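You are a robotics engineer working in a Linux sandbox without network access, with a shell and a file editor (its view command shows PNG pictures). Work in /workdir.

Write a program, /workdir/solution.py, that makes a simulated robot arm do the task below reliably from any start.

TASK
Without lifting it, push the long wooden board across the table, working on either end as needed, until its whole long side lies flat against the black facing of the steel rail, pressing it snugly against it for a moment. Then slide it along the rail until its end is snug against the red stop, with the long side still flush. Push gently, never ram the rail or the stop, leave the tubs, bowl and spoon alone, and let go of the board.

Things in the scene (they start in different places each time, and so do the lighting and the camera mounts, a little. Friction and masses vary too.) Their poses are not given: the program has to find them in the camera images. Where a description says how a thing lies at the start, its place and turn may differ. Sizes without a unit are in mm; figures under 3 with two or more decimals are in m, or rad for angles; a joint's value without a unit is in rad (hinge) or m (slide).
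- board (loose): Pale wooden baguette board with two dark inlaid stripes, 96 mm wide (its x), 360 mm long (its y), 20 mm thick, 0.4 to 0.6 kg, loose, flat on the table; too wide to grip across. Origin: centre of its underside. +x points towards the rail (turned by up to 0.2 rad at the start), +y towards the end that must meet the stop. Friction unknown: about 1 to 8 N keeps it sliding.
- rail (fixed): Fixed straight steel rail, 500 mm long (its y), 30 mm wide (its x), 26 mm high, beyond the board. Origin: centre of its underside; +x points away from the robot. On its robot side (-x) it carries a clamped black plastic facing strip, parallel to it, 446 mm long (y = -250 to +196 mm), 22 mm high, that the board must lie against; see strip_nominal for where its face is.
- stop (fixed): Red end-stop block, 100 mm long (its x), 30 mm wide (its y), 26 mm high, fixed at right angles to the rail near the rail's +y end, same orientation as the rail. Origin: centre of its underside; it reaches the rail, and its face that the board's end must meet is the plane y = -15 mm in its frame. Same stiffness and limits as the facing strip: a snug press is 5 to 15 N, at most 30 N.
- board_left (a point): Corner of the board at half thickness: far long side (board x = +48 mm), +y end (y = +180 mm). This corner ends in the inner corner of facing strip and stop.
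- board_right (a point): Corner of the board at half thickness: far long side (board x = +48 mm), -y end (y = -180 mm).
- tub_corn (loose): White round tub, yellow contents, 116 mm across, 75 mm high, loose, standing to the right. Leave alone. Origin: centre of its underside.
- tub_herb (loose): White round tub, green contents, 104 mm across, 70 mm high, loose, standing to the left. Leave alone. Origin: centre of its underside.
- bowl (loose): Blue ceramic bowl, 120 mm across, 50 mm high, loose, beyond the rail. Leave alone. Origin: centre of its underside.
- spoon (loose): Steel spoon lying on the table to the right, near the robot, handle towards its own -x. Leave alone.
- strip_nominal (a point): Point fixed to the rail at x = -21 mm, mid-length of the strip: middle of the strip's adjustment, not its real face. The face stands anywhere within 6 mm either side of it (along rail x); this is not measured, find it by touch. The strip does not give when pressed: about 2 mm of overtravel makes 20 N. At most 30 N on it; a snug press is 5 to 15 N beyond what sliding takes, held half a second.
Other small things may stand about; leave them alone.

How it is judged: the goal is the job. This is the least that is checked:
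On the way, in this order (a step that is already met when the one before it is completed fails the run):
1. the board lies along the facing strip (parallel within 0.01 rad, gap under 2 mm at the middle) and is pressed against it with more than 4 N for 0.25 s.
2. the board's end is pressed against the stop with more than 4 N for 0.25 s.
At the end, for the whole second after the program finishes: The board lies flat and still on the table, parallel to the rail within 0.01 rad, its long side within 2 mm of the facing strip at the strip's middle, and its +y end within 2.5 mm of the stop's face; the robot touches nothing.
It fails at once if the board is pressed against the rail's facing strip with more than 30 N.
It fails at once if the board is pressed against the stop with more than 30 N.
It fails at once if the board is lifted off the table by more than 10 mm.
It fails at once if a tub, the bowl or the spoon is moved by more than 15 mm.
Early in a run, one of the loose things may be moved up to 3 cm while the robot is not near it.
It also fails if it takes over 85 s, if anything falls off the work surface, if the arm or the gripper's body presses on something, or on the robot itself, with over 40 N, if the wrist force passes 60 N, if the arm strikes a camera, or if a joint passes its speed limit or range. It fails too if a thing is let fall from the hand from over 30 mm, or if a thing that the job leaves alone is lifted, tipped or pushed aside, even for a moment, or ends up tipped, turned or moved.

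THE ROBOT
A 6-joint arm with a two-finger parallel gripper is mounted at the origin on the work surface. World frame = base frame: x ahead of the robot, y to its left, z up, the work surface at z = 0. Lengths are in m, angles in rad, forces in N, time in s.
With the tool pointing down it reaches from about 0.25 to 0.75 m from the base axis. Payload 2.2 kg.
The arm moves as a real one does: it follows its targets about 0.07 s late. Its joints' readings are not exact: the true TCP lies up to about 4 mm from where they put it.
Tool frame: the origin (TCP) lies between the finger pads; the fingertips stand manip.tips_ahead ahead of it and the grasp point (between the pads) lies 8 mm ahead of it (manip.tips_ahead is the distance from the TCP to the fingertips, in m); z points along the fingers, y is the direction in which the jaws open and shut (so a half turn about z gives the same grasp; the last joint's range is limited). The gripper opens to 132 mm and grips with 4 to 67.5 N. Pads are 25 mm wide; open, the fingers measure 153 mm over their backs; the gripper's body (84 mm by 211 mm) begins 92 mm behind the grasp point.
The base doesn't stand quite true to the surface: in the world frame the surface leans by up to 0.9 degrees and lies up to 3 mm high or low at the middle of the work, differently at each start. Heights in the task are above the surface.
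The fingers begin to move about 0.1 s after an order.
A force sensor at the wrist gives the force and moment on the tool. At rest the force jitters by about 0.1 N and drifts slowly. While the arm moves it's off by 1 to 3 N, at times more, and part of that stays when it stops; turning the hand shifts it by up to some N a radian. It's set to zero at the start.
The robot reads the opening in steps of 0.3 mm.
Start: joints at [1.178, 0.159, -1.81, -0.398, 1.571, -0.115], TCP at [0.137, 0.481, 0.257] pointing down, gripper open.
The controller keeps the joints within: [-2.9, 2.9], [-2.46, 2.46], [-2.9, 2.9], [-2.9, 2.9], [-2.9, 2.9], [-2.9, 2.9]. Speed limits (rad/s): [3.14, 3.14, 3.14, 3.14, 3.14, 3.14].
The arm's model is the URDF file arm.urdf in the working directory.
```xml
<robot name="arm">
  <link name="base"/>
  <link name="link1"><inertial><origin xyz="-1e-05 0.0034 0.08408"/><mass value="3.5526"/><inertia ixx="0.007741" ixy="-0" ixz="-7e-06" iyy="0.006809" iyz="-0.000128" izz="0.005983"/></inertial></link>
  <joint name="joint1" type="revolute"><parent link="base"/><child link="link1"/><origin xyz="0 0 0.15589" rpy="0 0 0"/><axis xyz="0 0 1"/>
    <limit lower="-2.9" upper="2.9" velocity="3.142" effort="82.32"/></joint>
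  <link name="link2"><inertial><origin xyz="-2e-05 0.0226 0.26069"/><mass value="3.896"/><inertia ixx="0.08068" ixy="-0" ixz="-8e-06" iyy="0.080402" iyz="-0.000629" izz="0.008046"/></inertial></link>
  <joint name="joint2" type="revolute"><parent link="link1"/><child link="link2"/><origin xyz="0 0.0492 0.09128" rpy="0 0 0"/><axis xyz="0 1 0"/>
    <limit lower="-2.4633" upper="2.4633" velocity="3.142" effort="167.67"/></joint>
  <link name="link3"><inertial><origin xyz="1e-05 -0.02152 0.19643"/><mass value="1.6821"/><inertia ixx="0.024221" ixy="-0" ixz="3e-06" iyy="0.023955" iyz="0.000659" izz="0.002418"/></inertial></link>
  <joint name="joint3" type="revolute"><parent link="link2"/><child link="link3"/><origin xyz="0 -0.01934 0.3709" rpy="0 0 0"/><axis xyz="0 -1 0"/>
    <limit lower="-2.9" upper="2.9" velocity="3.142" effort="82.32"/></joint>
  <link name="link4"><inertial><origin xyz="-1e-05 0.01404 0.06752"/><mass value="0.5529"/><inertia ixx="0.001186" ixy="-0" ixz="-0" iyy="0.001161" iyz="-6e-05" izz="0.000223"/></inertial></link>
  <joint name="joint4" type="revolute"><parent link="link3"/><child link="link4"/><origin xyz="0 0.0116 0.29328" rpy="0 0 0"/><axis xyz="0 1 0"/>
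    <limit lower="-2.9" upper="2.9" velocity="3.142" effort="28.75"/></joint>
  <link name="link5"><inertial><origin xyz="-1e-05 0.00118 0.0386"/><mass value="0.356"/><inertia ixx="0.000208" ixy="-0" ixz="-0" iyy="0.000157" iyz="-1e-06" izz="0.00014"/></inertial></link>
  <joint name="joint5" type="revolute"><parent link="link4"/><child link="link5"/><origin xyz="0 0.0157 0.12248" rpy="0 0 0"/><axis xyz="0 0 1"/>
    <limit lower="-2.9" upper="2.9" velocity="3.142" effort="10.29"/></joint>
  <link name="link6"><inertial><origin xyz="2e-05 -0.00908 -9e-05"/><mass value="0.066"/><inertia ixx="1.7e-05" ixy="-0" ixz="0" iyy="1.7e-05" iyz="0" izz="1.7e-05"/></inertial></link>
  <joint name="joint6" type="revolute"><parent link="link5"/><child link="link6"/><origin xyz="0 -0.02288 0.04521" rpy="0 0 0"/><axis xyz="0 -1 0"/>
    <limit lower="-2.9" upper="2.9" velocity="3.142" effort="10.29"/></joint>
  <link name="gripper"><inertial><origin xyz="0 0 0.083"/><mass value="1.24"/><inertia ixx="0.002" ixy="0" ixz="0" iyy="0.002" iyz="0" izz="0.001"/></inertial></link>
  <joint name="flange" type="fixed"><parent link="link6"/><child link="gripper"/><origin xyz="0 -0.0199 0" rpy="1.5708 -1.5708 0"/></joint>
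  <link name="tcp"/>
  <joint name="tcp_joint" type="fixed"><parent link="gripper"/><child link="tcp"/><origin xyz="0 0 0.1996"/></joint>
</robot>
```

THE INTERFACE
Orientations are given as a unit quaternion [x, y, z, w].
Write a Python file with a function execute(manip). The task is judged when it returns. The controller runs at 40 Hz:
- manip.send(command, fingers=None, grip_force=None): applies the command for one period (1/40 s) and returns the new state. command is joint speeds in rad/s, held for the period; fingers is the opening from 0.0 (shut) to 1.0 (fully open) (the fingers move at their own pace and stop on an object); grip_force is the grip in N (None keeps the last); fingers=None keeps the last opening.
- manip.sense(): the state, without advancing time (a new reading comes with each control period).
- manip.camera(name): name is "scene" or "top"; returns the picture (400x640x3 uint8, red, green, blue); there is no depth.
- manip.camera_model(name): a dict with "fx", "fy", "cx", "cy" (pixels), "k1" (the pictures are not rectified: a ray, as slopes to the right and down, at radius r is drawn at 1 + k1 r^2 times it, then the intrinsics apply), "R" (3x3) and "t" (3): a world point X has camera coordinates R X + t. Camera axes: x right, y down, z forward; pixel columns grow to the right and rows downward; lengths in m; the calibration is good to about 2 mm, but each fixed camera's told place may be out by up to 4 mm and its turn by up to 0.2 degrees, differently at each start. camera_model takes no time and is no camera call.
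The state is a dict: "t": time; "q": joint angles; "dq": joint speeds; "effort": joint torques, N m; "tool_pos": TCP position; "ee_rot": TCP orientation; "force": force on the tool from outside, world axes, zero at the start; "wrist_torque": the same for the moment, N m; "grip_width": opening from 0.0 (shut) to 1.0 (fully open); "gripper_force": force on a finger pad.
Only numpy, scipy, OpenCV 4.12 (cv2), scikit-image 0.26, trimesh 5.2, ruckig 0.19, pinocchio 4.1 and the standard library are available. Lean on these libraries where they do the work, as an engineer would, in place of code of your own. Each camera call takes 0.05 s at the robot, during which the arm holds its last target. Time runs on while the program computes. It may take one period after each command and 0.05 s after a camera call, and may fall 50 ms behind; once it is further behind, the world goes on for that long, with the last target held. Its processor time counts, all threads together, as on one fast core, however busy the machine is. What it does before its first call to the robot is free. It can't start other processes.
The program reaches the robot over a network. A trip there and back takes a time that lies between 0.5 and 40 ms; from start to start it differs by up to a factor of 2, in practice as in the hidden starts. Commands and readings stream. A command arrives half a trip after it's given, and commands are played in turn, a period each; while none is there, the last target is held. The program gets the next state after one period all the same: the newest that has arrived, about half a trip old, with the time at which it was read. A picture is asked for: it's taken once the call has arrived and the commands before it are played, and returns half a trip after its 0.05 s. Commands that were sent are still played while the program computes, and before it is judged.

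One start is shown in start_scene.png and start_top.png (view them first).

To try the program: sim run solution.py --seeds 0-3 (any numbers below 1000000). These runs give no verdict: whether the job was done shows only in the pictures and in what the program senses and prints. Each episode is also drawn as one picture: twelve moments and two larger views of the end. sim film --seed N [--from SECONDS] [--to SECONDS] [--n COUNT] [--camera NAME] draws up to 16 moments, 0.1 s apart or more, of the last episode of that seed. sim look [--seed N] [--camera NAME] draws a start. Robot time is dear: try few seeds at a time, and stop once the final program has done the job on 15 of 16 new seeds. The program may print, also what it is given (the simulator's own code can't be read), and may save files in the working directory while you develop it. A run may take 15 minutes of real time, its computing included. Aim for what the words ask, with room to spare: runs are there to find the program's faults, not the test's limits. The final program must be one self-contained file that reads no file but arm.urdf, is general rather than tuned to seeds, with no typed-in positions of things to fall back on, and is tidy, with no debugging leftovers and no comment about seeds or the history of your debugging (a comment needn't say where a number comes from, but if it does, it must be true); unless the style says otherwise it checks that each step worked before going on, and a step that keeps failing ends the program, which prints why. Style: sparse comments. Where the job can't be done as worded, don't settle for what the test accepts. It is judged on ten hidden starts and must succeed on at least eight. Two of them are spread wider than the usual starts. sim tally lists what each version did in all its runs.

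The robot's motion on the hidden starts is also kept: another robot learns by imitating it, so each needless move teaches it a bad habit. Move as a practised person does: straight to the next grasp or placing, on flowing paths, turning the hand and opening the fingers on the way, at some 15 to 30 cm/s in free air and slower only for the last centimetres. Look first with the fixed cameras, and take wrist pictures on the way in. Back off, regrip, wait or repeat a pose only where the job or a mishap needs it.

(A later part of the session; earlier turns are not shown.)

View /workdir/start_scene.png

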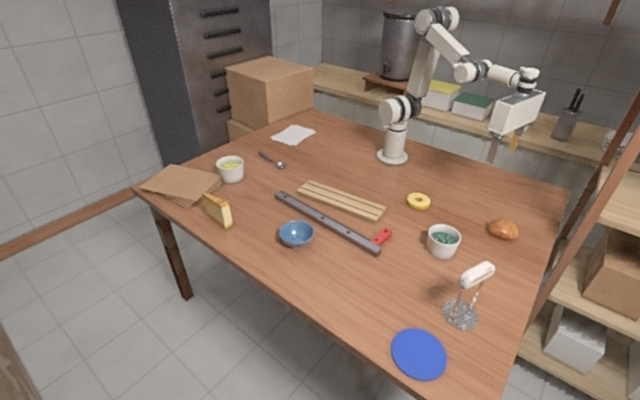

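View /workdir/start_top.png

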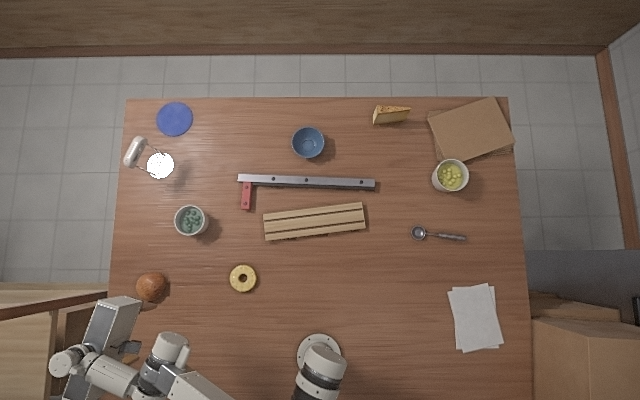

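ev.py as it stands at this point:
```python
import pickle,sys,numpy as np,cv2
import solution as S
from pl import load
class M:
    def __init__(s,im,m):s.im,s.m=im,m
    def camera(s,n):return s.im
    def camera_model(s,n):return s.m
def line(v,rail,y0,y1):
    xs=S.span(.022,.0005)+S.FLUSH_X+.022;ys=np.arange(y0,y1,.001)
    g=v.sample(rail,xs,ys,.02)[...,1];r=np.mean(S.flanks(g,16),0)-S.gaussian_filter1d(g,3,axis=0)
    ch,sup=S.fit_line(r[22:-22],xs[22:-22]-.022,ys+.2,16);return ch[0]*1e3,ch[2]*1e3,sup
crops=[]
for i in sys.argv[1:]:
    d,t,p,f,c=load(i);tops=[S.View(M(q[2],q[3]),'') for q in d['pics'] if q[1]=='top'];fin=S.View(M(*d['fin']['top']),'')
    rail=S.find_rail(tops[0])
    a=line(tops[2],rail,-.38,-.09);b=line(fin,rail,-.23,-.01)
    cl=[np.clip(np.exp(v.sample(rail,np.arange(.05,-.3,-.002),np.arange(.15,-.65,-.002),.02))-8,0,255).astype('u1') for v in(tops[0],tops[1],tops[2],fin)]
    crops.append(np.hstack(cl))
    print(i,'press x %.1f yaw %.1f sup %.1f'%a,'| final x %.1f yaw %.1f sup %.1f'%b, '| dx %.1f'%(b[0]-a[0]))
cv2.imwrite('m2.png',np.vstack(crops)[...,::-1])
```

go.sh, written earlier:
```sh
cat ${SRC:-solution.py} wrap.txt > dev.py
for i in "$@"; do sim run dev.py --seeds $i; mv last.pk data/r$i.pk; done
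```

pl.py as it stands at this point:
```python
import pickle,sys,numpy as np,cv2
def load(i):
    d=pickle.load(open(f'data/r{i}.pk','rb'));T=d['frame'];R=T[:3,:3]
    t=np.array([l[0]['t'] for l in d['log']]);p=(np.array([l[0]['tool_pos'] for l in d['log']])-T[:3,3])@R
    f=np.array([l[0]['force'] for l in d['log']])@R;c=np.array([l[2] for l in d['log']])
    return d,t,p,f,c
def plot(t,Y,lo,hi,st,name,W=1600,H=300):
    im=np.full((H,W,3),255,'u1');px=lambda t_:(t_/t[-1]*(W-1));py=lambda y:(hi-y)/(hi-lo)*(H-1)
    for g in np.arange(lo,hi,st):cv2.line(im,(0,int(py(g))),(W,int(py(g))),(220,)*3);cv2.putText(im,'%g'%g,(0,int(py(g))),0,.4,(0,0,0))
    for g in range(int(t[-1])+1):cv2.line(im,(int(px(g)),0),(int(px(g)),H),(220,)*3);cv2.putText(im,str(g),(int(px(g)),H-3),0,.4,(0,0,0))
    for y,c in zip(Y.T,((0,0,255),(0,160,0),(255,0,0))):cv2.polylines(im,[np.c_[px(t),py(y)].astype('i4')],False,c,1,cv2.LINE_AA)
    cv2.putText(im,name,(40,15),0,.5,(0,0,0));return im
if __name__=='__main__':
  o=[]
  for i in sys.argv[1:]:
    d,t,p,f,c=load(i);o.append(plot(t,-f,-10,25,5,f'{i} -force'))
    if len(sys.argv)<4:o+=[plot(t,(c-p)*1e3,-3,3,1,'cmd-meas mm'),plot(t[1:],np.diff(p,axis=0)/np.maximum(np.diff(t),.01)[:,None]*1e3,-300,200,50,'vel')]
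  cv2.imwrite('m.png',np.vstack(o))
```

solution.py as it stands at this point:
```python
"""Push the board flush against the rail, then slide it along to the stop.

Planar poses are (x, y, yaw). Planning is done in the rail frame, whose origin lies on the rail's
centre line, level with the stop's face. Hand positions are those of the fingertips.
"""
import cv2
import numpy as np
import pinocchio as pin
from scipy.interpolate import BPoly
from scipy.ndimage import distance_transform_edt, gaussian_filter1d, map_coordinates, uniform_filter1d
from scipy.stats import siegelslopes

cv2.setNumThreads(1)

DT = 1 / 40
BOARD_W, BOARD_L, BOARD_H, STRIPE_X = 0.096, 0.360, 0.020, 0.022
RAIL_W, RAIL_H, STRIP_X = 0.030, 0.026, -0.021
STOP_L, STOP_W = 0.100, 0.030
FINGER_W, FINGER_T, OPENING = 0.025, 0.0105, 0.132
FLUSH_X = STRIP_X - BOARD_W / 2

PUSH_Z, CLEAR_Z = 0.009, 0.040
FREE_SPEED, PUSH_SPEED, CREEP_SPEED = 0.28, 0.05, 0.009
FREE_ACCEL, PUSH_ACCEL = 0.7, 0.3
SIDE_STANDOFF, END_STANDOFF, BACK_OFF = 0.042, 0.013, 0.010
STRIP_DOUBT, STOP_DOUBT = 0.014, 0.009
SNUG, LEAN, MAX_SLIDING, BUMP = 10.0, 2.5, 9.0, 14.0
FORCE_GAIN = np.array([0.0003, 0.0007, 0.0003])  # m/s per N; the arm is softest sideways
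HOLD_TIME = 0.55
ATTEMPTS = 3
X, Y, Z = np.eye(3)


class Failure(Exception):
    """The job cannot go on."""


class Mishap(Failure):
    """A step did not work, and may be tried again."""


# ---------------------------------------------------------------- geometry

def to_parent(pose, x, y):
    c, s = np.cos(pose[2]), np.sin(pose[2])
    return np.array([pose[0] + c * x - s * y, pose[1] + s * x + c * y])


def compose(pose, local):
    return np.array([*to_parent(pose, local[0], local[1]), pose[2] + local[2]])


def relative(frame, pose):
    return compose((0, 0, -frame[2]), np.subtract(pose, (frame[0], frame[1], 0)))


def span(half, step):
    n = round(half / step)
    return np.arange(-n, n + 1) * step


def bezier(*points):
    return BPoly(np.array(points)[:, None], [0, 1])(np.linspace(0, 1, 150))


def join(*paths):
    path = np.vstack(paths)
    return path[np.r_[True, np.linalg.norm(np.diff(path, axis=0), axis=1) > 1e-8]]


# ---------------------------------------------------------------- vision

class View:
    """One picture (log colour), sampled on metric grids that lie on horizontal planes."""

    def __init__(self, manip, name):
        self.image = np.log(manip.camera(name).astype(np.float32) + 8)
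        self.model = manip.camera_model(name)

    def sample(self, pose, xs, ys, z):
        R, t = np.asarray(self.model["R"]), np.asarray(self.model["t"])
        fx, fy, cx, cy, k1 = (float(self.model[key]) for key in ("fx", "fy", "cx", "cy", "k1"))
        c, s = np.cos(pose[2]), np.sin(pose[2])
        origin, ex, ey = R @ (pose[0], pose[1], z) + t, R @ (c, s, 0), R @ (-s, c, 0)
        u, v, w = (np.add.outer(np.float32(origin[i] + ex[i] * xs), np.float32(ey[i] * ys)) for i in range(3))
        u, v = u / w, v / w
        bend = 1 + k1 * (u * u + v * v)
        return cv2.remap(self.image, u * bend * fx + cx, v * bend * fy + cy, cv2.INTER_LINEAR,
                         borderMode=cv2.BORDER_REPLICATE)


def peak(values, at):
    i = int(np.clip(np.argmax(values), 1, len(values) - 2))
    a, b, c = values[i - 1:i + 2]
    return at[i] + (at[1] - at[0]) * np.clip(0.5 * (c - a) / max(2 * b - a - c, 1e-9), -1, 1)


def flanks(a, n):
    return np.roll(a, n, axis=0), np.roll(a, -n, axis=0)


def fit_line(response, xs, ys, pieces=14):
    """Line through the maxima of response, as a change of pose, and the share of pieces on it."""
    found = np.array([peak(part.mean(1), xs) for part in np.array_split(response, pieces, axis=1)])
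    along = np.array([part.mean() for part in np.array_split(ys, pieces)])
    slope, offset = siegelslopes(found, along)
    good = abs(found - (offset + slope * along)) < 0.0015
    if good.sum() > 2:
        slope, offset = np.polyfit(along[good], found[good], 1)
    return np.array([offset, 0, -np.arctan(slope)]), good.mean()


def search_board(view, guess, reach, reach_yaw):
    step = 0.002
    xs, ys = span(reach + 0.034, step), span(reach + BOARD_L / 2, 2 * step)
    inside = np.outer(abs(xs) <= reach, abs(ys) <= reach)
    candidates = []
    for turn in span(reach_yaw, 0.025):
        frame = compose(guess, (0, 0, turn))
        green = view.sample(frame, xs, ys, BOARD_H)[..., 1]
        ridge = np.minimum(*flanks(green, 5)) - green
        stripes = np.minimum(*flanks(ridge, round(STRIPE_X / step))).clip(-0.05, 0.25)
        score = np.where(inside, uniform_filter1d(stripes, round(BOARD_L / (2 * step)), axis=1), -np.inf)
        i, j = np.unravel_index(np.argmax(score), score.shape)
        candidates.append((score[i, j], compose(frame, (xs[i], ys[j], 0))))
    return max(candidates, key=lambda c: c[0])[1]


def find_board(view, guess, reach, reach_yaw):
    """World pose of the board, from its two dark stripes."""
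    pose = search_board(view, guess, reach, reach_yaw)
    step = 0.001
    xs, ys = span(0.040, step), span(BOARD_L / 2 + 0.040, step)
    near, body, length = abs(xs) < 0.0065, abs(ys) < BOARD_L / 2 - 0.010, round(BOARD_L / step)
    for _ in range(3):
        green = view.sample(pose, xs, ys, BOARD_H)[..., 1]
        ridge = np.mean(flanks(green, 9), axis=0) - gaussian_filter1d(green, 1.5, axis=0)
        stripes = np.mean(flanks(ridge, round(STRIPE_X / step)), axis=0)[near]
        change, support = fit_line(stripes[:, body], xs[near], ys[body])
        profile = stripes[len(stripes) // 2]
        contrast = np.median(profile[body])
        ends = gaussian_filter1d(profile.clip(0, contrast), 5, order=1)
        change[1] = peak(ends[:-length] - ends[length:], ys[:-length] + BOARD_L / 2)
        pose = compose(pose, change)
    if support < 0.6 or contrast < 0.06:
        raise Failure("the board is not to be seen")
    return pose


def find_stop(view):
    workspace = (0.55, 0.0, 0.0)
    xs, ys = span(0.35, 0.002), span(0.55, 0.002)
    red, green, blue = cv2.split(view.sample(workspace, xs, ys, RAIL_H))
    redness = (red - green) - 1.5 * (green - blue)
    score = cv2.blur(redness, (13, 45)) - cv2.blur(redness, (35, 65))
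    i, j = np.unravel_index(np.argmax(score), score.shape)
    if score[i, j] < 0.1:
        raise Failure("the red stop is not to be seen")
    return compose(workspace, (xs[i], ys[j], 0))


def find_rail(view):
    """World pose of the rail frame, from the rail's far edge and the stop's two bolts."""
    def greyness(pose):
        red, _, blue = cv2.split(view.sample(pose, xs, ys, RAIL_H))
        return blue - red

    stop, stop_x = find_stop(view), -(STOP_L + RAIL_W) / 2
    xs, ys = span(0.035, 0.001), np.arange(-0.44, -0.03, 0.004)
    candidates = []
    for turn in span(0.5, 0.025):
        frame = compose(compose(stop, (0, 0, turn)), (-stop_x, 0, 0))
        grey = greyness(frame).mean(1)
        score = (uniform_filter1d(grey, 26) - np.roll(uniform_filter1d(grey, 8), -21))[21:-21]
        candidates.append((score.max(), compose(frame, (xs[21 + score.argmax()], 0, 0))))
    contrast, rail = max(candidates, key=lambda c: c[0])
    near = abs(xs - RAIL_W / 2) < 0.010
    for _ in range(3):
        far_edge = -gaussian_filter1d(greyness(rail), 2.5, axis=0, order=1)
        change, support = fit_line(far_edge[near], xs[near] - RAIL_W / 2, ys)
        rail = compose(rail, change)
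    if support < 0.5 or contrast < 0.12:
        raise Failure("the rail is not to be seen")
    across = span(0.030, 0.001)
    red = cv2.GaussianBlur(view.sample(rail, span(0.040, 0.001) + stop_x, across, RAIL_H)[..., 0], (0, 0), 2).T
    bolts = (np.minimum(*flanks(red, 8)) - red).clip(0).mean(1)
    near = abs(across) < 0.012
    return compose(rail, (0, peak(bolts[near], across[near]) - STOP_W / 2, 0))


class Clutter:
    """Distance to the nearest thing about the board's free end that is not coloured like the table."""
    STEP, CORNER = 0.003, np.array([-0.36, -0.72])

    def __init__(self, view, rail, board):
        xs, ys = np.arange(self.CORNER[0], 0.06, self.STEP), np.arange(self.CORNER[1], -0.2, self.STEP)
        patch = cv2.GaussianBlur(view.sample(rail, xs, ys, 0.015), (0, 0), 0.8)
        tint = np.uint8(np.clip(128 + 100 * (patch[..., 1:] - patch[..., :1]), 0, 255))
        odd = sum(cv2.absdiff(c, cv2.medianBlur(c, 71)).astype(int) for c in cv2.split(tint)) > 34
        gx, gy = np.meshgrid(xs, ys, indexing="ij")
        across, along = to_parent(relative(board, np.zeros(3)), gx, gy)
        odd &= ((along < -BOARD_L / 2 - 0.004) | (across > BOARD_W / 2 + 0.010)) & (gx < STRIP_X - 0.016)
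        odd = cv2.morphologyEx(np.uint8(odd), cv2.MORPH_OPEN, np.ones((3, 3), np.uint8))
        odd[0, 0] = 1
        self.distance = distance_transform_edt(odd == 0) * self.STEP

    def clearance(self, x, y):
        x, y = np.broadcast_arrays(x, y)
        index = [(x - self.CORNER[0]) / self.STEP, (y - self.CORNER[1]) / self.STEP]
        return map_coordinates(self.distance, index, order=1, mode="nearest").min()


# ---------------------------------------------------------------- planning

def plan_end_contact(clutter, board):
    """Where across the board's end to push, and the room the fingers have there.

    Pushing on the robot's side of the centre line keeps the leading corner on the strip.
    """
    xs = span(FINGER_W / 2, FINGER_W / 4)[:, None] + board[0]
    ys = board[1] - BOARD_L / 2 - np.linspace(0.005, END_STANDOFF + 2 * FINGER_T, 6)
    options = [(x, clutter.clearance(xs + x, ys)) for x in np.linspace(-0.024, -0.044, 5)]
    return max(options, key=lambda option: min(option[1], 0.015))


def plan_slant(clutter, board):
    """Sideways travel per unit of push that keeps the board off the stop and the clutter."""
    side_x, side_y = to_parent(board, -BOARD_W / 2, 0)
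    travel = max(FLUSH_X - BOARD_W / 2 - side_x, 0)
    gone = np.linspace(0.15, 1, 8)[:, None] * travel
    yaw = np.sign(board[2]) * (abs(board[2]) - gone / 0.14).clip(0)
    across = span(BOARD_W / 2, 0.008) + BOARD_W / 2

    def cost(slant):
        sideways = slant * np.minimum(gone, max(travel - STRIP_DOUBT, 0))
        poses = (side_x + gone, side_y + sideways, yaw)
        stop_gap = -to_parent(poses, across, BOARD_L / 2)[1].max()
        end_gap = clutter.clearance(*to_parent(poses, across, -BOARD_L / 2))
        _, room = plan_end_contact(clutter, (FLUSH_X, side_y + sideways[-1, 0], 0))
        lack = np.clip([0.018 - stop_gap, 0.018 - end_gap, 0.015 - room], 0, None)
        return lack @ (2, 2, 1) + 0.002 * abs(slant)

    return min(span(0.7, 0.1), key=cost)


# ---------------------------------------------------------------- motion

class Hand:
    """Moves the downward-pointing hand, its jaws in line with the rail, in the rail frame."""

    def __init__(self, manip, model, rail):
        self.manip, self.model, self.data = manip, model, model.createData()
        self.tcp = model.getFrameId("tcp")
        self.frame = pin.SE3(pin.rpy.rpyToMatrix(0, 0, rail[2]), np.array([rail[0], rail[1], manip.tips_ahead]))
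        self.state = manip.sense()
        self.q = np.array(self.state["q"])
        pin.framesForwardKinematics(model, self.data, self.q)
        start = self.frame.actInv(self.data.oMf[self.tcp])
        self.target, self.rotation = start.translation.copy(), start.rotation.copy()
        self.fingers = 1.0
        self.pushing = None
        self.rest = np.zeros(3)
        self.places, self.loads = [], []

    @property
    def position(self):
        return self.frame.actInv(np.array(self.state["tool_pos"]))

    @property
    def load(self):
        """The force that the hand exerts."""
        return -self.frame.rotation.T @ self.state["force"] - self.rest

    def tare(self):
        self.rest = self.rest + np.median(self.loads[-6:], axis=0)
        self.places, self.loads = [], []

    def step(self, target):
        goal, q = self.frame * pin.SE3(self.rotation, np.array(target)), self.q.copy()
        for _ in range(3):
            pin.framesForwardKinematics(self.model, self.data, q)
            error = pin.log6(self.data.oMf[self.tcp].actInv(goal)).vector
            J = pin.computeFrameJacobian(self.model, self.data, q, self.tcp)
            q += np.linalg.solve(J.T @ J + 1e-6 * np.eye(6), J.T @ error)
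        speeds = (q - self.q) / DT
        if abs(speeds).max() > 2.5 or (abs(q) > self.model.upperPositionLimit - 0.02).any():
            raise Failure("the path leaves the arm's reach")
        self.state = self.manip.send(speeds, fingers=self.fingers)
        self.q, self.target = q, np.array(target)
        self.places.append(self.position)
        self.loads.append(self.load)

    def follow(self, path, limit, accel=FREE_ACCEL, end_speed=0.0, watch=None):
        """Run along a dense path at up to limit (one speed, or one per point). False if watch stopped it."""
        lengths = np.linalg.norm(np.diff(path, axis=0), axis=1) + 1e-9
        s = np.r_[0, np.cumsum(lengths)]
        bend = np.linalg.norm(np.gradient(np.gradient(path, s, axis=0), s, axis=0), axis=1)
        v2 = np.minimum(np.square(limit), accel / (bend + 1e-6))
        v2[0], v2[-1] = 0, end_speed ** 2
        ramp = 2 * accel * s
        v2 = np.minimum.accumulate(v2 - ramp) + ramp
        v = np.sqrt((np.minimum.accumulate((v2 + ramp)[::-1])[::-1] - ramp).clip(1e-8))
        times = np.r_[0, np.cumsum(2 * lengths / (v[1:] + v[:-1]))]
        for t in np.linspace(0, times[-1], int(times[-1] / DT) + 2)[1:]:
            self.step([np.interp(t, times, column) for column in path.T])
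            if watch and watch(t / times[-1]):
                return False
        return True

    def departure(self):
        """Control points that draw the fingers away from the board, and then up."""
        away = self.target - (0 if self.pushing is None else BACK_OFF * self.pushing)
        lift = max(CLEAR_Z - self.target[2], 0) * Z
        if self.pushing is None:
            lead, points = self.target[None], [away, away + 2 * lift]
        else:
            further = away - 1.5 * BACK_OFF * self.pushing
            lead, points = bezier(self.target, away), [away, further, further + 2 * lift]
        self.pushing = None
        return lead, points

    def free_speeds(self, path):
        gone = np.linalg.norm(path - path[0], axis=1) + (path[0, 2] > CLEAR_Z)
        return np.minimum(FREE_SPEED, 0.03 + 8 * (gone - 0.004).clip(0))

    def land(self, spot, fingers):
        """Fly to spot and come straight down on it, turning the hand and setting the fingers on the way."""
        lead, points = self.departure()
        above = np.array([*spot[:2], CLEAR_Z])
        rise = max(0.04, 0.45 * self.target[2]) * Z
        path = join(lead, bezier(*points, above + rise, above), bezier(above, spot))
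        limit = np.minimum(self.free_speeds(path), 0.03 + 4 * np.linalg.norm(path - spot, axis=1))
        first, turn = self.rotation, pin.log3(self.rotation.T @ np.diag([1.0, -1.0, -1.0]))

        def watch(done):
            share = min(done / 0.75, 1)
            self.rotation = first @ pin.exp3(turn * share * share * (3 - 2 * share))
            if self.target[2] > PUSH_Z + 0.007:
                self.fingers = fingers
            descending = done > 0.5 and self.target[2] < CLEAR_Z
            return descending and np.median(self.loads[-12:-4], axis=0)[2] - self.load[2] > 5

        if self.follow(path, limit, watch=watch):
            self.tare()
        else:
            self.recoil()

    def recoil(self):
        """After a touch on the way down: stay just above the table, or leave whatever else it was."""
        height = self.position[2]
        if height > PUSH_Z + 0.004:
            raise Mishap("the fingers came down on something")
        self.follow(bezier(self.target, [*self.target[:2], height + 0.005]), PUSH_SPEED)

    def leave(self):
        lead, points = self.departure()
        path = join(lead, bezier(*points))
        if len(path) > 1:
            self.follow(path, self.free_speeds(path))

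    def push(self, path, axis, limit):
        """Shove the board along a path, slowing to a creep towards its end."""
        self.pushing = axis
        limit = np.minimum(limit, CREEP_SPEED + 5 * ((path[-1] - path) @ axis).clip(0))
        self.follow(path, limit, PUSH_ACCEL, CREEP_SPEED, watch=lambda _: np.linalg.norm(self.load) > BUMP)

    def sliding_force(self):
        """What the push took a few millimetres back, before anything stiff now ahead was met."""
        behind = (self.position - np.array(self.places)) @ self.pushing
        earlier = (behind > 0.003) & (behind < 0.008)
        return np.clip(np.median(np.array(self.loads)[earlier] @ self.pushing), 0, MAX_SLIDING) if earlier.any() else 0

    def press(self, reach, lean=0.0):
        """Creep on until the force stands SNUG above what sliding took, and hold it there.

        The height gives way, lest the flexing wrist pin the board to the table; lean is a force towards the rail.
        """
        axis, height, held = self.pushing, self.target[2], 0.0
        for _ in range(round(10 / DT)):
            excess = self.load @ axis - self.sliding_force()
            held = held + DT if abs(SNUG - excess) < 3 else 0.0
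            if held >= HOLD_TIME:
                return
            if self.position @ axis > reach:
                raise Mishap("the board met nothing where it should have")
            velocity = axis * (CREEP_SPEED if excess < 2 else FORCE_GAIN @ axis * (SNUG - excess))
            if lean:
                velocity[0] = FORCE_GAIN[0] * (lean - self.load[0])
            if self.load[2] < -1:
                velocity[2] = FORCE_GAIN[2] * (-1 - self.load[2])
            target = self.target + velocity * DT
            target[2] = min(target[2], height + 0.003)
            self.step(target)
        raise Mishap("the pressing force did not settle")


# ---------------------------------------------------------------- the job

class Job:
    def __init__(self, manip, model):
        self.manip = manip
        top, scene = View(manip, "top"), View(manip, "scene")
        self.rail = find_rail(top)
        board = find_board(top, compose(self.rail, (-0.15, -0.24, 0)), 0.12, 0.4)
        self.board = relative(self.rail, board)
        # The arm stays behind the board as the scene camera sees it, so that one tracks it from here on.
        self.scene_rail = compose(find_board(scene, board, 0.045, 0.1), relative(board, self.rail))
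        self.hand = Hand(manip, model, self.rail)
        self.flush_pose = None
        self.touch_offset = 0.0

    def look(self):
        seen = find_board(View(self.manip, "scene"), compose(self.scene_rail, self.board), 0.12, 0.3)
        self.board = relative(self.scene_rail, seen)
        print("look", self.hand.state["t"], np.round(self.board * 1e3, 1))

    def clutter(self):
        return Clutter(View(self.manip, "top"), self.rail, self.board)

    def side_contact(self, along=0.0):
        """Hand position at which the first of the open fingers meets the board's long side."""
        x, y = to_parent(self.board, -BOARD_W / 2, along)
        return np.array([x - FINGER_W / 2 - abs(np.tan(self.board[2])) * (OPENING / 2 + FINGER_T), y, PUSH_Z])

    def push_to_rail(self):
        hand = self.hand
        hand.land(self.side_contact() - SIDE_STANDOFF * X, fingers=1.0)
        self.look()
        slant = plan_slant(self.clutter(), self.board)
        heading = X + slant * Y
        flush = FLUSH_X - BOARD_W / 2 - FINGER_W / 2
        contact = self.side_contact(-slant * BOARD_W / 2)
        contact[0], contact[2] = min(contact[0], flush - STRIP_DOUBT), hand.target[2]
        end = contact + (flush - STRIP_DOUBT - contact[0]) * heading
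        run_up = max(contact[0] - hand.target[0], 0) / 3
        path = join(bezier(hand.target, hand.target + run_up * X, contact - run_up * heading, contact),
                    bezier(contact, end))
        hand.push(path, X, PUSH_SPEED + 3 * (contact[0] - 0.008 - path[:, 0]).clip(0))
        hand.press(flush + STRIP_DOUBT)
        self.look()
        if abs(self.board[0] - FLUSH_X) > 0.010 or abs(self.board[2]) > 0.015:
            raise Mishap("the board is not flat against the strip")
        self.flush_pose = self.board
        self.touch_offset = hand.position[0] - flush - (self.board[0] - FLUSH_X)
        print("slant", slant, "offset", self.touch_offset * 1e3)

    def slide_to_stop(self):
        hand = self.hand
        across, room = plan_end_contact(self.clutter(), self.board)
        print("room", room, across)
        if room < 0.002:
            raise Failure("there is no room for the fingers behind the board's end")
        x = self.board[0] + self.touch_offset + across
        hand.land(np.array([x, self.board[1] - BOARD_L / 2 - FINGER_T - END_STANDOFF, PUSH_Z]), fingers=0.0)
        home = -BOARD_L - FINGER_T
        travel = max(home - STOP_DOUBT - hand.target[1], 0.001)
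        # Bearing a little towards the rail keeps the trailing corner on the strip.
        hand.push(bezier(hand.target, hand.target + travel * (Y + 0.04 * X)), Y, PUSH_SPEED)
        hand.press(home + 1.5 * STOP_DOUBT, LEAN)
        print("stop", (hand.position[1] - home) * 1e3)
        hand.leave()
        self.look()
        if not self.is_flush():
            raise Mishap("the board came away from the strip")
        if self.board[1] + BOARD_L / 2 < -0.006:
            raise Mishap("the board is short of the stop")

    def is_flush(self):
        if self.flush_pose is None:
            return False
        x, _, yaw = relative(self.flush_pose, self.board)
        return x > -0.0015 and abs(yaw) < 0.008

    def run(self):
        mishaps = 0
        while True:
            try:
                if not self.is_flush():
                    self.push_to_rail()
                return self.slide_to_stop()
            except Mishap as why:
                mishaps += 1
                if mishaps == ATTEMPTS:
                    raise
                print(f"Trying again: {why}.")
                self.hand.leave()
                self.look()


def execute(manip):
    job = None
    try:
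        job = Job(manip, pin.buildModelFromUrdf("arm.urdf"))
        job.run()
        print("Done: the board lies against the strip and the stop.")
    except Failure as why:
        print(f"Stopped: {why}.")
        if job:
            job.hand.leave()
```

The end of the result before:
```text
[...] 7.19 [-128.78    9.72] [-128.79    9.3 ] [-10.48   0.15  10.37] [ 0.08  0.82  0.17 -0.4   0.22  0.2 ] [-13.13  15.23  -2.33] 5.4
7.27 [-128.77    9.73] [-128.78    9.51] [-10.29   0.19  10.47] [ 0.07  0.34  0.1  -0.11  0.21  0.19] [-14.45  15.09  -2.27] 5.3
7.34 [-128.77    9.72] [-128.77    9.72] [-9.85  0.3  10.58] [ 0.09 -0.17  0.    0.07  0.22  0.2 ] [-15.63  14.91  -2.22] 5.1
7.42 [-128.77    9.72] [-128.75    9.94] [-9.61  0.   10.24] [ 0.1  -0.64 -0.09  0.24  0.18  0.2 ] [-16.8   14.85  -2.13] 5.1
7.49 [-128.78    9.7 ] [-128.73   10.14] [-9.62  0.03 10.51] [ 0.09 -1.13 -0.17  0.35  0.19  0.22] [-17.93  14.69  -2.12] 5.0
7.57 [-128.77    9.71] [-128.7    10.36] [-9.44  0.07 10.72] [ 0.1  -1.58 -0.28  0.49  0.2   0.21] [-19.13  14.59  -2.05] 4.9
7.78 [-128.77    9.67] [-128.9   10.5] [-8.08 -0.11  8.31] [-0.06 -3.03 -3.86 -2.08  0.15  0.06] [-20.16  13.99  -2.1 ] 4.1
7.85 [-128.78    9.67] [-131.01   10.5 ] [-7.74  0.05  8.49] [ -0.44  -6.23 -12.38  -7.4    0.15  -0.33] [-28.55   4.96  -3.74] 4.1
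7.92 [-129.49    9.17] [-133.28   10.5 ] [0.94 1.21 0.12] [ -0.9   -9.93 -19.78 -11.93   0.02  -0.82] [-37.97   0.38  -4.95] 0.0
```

```bash
cd /workdir; python3 - <<'E'
s=open('solution.py').read()
s=s.replace("FORCE_GAIN = np.array([0.0003, 0.0007, 0.0003])  # m/s per N; the arm is softest sideways","PRESS_GAIN, LEAN_GAIN, RISE_GAIN = 0.0007, 0.0003, 0.0011  # m/s per N")
s=s.replace('''            excess = self.load @ axis - self.sliding_force()
            held = held + DT if abs(SNUG - excess) < 3 else 0.0
''','''            excess, pinning = self.load @ axis - self.sliding_force(), -self.load[2]
            held = held + DT if abs(SNUG - excess) < 3 and pinning < 4 else 0.0
''')
s=s.replace("FORCE_GAIN @ axis * (SNUG","PRESS_GAIN * (SNUG").replace("FORCE_GAIN[0] * (lean","LEAN_GAIN * (lean")
s=s.replace('''            if self.load[2] < -1:
                velocity[2] = FORCE_GAIN[2] * (-1 - self.load[2])
''','''            if excess > 2:
                velocity[2] = RISE_GAIN * max(pinning - 1, 0)
''').replace("height + 0.003","height + 0.010")
open('solution.py','w').write(s)
E
bash go.sh 12 4 7; python3 pl.py 12 4 7; python3 ev.py 12 4 7
python3 - <<'E'
from pl import *
np.set_printoptions(precision=2,suppress=True,linewidth=220)
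for s,a,b in((4,6.8,9.0),):
  d,t,p,f,c=load(s)
  q=np.array([l[0]['q'] for l in d['log']]);qc=np.cumsum([l[1] for l in d['log']],0)/40+q[0]
  for i in range(len(t)):
    if a<t[i]<b and i%3==0:print('%.2f'%t[i],p[i,[0,2]]*1e3,c[i,[0,2]]*1e3,f[i],(qc[i]-q[i])*1e3,d['log'][i][0]['effort'][1:4],'%.1f'%d['log'][i][0]['gripper_force'])
E
```

View /workdir/m.png

```text
seed 12: ran (16.32 s)
  peaks (forces smoothed over 0.04 s; joint_speed as a share of its limit): {'wrist_N': 11.62, 'joint_speed': 0.38}
  printed:
    look 3.0917 [-129.9 -259.6 -141.4]
    look 8.5667 [ -68.5 -241.    -1.3]
    slant 0.2 offset 0.8254317202766037
    room 0.016514926196127277 -0.044
    stop -3.358064382023074
    look 14.8167 [ -68.4 -177.6   -1.2]
    Done: the board lies against the strip and the stop.
seed 12 drawn, picture: /workdir/pics/film_24_12.png
1 run
seed 4: ran (16.21 s)
  peaks (forces smoothed over 0.04 s; joint_speed as a share of its limit): {'wrist_N': 14.96, 'joint_speed': 0.24}
  printed:
    look 3.2 [-137.3 -214.7  -27.9]
    look 8.6167 [ -67.9 -211.4   -3.8]
    slant 0.0 offset -0.23441740078355977
    room 0.12826409968049307 -0.024
    stop -0.04828636670523023
    look 14.7 [ -67.5 -176.6   -3.4]
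    Done: the board lies against the strip and the stop.
seed 4 drawn, picture: /workdir/pics/film_25_4.png
1 run
seed 7: ran (17.22 s)
  peaks (forces smoothed over 0.04 s; joint_speed as a share of its limit): {'wrist_N': 11.49, 'joint_speed': 0.24}
  printed:
    look 3.2417 [-140.9 -246.8  -87.2]
    look 9.0167 [ -66.8 -241.6   -0.7]
    slant 0.0 offset -0.03178980099825812
    room 0.13237783115996063 -0.024
    stop -0.27086288430361316
    look 15.7167 [ -66.5 -182.6    0.3]
    Done: the board lies against the strip and the stop.
seed 7 drawn, picture: /workdir/pics/film_26_7.png
1 run
12 press x -67.8 yaw 2.0 sup 1.0 | final x -67.9 yaw 2.0 sup 1.0 | dx -0.0
4 press x -69.2 yaw -3.3 sup 0.9 | final x -69.1 yaw -2.2 sup 1.0 | dx 0.1
7 press x -69.9 yaw 19.3 sup 0.4 | final x -66.1 yaw 1.3 sup 1.0 | dx 3.8
6.82 [-130.59    9.79] [-130.9    9. ] [-0.48  0.87 -1.2 ] [0.14 1.7  1.57 1.97 0.03 0.12] [-13.08  13.87  -1.91] 0.4
6.89 [-129.92    9.79] [-130.22    9.  ] [-0.38  0.73 -0.72] [0.13 1.69 1.57 1.95 0.04 0.13] [-13.11  13.94  -1.88] 0.4
6.97 [-129.24    9.81] [-129.55    9.  ] [-0.3   0.5  -0.98] [0.11 1.72 1.58 1.98 0.03 0.13] [-13.14  13.94  -1.89] 0.5
7.04 [-128.81    9.73] [-128.87    9.  ] [-7.59  0.31  6.53] [0.11 1.78 1.54 1.2  0.14 0.2 ] [-12.02  14.85  -2.3 ] 3.9
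7.12 [-128.78    9.71] [-128.68    9.38] [-11.12   0.06  10.22] [0.08 0.35 0.67 0.59 0.23 0.2 ] [-12.52  15.33  -2.53] 5.7
7.19 [-128.77    9.72] [-128.69   10.14] [-10.18   0.01  10.88] [ 0.1  -1.55  0.19  1.38  0.22  0.22] [-18.16  14.92  -2.17] 5.3
7.27 [-128.78    9.67] [-128.66   10.95] [-6.45 -0.02  7.07] [ 0.1  -3.48 -0.07  2.32  0.15  0.22] [-23.15  14.37  -1.94] 3.4
7.34 [-128.79    9.61] [-128.43   11.46] [-4.1   0.4   4.61] [ 0.17 -3.89  0.35  2.17  0.15  0.27] [-25.49  14.08  -1.86] 2.3
7.42 [-128.75    9.62] [-128.09   11.76] [-6.04  0.42  5.91] [ 0.21 -4.19  0.59  1.75  0.14  0.33] [-25.05  14.55  -2.03] 3.3
7.49 [-128.75    9.6 ] [-127.84   12.15] [-7.31  0.4   6.86] [ 0.24 -4.91  0.54  1.4   0.15  0.38] [-26.46  14.71  -2.17] 3.9
7.57 [-128.72    9.62] [-127.66   12.64] [-8.02  0.59  8.2 ] [ 0.27 -5.87  0.42  1.45  0.18  0.4 ] [-28.87  14.75  -2.13] 4.2
7.64 [-128.71    9.62] [-127.52   13.21] [-8.2   0.63  8.61] [ 0.3  -7.06  0.31  1.72  0.14  0.42] [-31.86  14.64  -2.09] 4.2
7.72 [-128.71    9.61] [-127.38   13.82] [-7.56  0.28  7.73] [ 0.32 -8.33  0.17  2.01  0.13  0.45] [-33.68  14.48  -2.04] 3.9
7.79 [-128.73    9.7 ] [-127.16   14.27] [-1.25  0.42 -0.92] [ 0.39 -8.04  0.92  1.52  0.12  0.53] [-36.59  14.48  -2.07] 1.0
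7.87 [-128.71    9.86] [-126.48   14.27] [-2.41  0.81 -2.57] [ 0.51 -6.63  2.47  0.74  0.12  0.5 ] [-37.81  15.9   -2.63] 1.6
7.94 [-128.65   10.11] [-125.91   14.27] [-6.19  1.39 -2.74] [ 0.56 -5.39  2.8  -1.35  0.16  0.54] [-38.83  17.52  -3.49] 3.3
8.02 [-128.65   10.29] [-125.66   14.27] [-7.53 -0.79 -2.68] [ 0.44 -4.62  2.69 -3.08  0.39  0.36] [-38.3   18.15  -3.78] 3.9
8.09 [-128.64   10.29] [-125.48   14.27] [-7.89 -0.55 -2.89] [ 0.47 -4.37  2.89 -3.57  0.4   0.37] [-38.12  18.46  -3.86] 4.1
8.17 [-128.63   10.29] [-125.33   14.27] [-8.37 -0.71 -2.87] [ 0.49 -4.16  3.09 -3.9   0.41  0.41] [-37.63  18.73  -3.98] 4.4
8.24 [-128.63   10.28] [-125.2    14.27] [-8.63 -0.45 -2.85] [ 0.5  -4.    3.23 -4.22  0.42  0.42] [-37.19  18.99  -4.08] 4.6
8.32 [-128.62   10.29] [-125.1    14.27] [-9.   -0.08 -3.11] [ 0.53 -3.83  3.35 -4.5   0.42  0.42] [-36.85  19.17  -4.18] 4.7
8.39 [-128.62   10.29] [-125.01   14.27] [-9.31 -0.13 -2.91] [ 0.53 -3.71  3.46 -4.74  0.43  0.47] [-36.55  19.28  -4.24] 4.9
8.47 [-128.61   10.28] [-124.94   14.27] [-9.77 -0.14 -2.71] [ 0.54 -3.63  3.53 -4.92  0.42  0.47] [-36.28  19.47  -4.3 ] 5.0
8.54 [-128.61   10.28] [-124.88   14.27] [-9.8  -0.23 -2.67] [ 0.57 -3.54  3.58 -5.09  0.43  0.48] [-36.1   19.56  -4.32] 5.1
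8.62 [-128.6    10.27] [-124.83   14.27] [-9.76 -0.29 -2.68] [ 0.58 -3.51  3.62 -5.21  0.44  0.48] [-35.95  19.65  -4.37] 5.2
8.82 [-128.6    10.27] [-125.68   14.27] [-9.93 -0.4  -2.79] [ 0.3  -5.89 -2.69 -9.23  0.45  0.2 ] [-38.51  17.13  -4.8 ] 5.2
8.90 [-128.6    10.57] [-127.93   14.27] [-11.39  -0.04  -2.94] [ -0.11  -8.51 -11.07 -14.65   0.45  -0.18] [-42.28   7.6   -6.83] 6.1
8.97 [-128.79   11.86] [-130.45   14.27] [-4.11 -0.7  -2.81] [ -0.61  -9.61 -18.94 -18.2    0.31  -0.77] [-39.47   4.57  -6.7 ] 2.4
```

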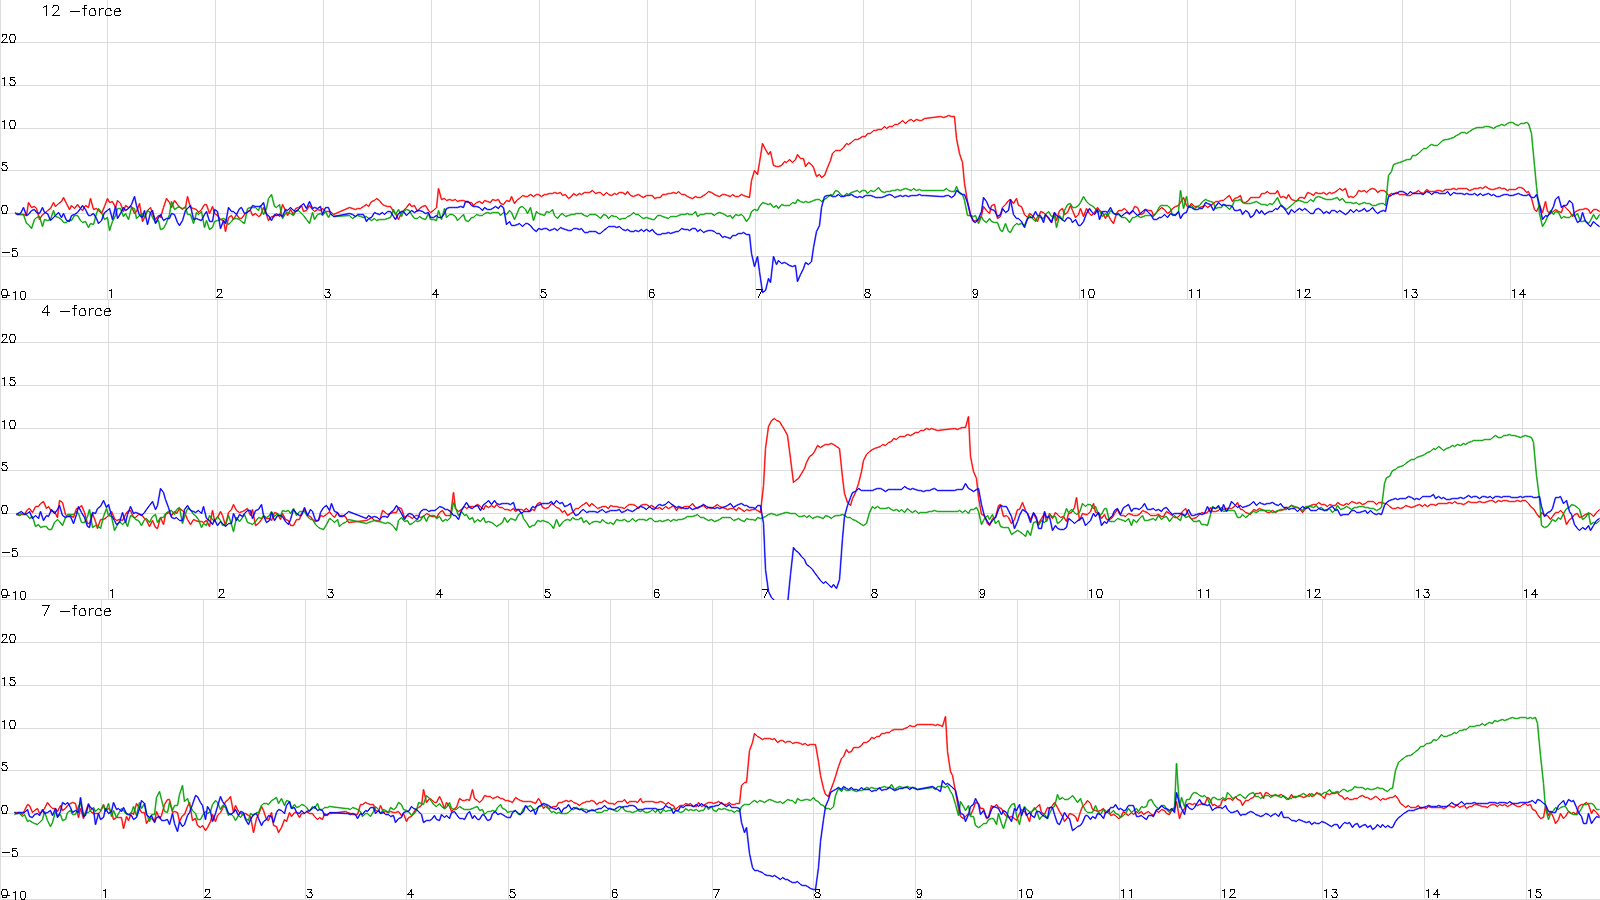

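```bash
cd /workdir; python3 - <<'E'
s=open('solution.py').read()
s=s.replace("PRESS_GAIN, LEAN_GAIN, RISE_GAIN = 0.0007, 0.0003, 0.0011  # m/s per N","STIFF_GAIN, SOFT_GAIN = 0.0003, 0.0010  # m/s per N, along the arm's stiff and its soft directions")
s=s.replace("FREE_SPEED, PUSH_SPEED, CREEP_SPEED = 0.28, 0.05, 0.009","FREE_SPEED, PUSH_SPEED, STRIP_CREEP, STOP_CREEP = 0.28, 0.05, 0.006, 0.010")
s=s.replace("STRIP_DOUBT, STOP_DOUBT = 0.014, 0.009","STRIP_DOUBT, STOP_DOUBT = 0.012, 0.009")
s=s.replace("HOLD_TIME = 0.55\n","HOLD_TIME = 0.55\nWRIST = 3\n")
s=s.replace("        self.pushing = None\n        self.rest","        self.pushing = None\n        self.wrist_offset = 0.0\n        self.rest")
s=s.replace("    def step(self, target):\n",'''    def step(self, target, wrist_speed=None):
        """Go to target in one period. Any extra turn of the wrist fades once wrist_speed is no longer given."""
        if wrist_speed is None:
            wrist_speed = -5 * self.wrist_offset
''')
s=s.replace("        self.state = self.manip.send(","        speeds[WRIST] += wrist_speed\n        self.wrist_offset += wrist_speed * DT\n        self.state = self.manip.send(")
a=s.index("    def push(self, path");b=s.index("    def sliding_force")
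s=s[:a]+'''    def push(self, path, axis, limit, creep):
        """Shove the board along a path, slowing to creep towards its end."""
        self.pushing = axis
        limit = np.minimum(limit, creep + 5 * ((path[-1] - path) @ axis).clip(0))
        self.follow(path, limit, PUSH_ACCEL, creep, watch=lambda _: np.linalg.norm(self.load) > BUMP)

'''+s[b:]
a=s.index("    def press(self");b=s.index("\n\n# ---------------------------------------------------------------- the job")
s=s[:a]+'''    def press(self, creep, reach, correct):
        """Creep on until something stiff is met, then have correct hold the force SNUG above what sliding took."""
        axis, held = self.pushing, 0.0
        for _ in range(round(10 / DT)):
            excess = self.load @ axis - self.sliding_force()
            held = held + DT if -3 < excess - SNUG < 5 else 0.0
            if held >= HOLD_TIME:
                return
            if self.position @ axis > reach:
                raise Mishap("the board met nothing where it should have")
            if excess < 2:
                self.step(self.target + creep * DT * axis)
            else:
                correct(SNUG - excess)
        raise Mishap("the pressing force did not settle")

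    def bear_on_strip(self, lack):
        """Press from the wrist: left to flex, it would drag the pads down and pin the board to the table."""
        J = pin.computeFrameJacobian(self.model, self.data, self.q, self.tcp, pin.LOCAL_WORLD_ALIGNED)
        swing = self.frame.rotation.T @ J[:3, WRIST]
        error = lack * X - (self.load[2] + PIN_DOWN) * Z
        turn = error @ swing / (swing @ swing)
        self.step(self.target + STIFF_GAIN * (error - turn * swing)[0] * DT * X, SOFT_GAIN * turn)

    def bear_on_stop(self, lack):
        self.step(self.target + (SOFT_GAIN * lack * Y + STIFF_GAIN * (LEAN - self.load[0]) * X) * DT)
'''+s[b:]
s=s.replace("SNUG, LEAN, MAX_SLIDING, BUMP = 10.0, 2.5, 9.0, 14.0","SNUG, LEAN, PIN_DOWN, MAX_SLIDING, BUMP = 10.0, 2.5, 2.0, 9.0, 14.0")
s=s.replace("path[:, 0]).clip(0))\n        hand.press(flush + STRIP_DOUBT)","path[:, 0]).clip(0), STRIP_CREEP)\n        hand.press(STRIP_CREEP, flush + 1.3 * STRIP_DOUBT, hand.bear_on_strip)")
s=s.replace("Y, PUSH_SPEED)\n        hand.press(home + 1.5 * STOP_DOUBT, LEAN)","Y, PUSH_SPEED, STOP_CREEP)\n        hand.press(STOP_CREEP, home + 1.5 * STOP_DOUBT, hand.bear_on_stop)")
open('solution.py','w').write(s)
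s=open('pl.py').read()
s=s.replace("    if len(sys.argv)<4","    if len(sys.argv)<5:o.append(plot(t,p[:,[2]]*1e3,4,16,2,'z',H=150))\n    if len(sys.argv)<3")
open('pl.py','w').write(s)
E
bash go.sh 4 9 13; python3 pl.py 4 9 13; python3 ev.py 4 9 13
```

View /workdir/m.png

```text
seed 4: ran (15.51 s)
  peaks (forces smoothed over 0.04 s; joint_speed as a share of its limit): {'wrist_N': 11.24, 'joint_speed': 0.24}
  printed:
    look 3.2 [-137.3 -214.7  -27.9]
    look 8.1667 [ -67.7 -211.3   -3.6]
    slant 0.0 offset -0.5787106658678015
    room 0.12836346888131217 -0.024
    stop -0.05140194827846223
    look 14.0 [ -67.5 -176.8   -3. ]
    Done: the board lies against the strip and the stop.
seed 4 drawn, picture: /workdir/pics/film_27_4.png
1 run
seed 9: ran (14.35 s)
  peaks (forces smoothed over 0.04 s; joint_speed as a share of its limit): {'wrist_N': 13.84, 'joint_speed': 0.4}
  printed:
    look 2.7167 [-141.8 -235.6 -175.8]
    look 7.1417 [ -70.6 -226.5    3.6]
    slant 0.0 offset -5.390630126222956
    room 0.16344546676956767 -0.024
    stop -2.7621229828826976
    look 12.8667 [ -70.8 -177.4    4.5]
    Done: the board lies against the strip and the stop.
seed 9 drawn, picture: /workdir/pics/film_28_9.png
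1 run
seed 13: ran (15.76 s)
  peaks (forces smoothed over 0.04 s; joint_speed as a share of its limit): {'wrist_N': 11.56, 'joint_speed': 0.25}
  printed:
    look 3.35 [-125.1 -246.  -147.8]
    look 8.2833 [ -62.8 -236.4    3.3]
    slant 0.0 offset -5.3022339132922784
    room 0.1195664327613083 -0.024
    stop -3.7932082581671467
    look 14.2417 [ -63.  -179.1    3.3]
    Done: the board lies against the strip and the stop.
seed 13 drawn, picture: /workdir/pics/film_29_13.png
1 run
4 press x -69.2 yaw -3.8 sup 0.9 | final x -69.1 yaw -2.4 sup 1.0 | dx 0.1
9 press x -71.6 yaw 1.3 sup 1.0 | final x -71.9 yaw -2.6 sup 0.9 | dx -0.3
13 press x -63.5 yaw 1.5 sup 0.9 | final x -63.5 yaw 1.5 sup 1.0 | dx -0.1
```

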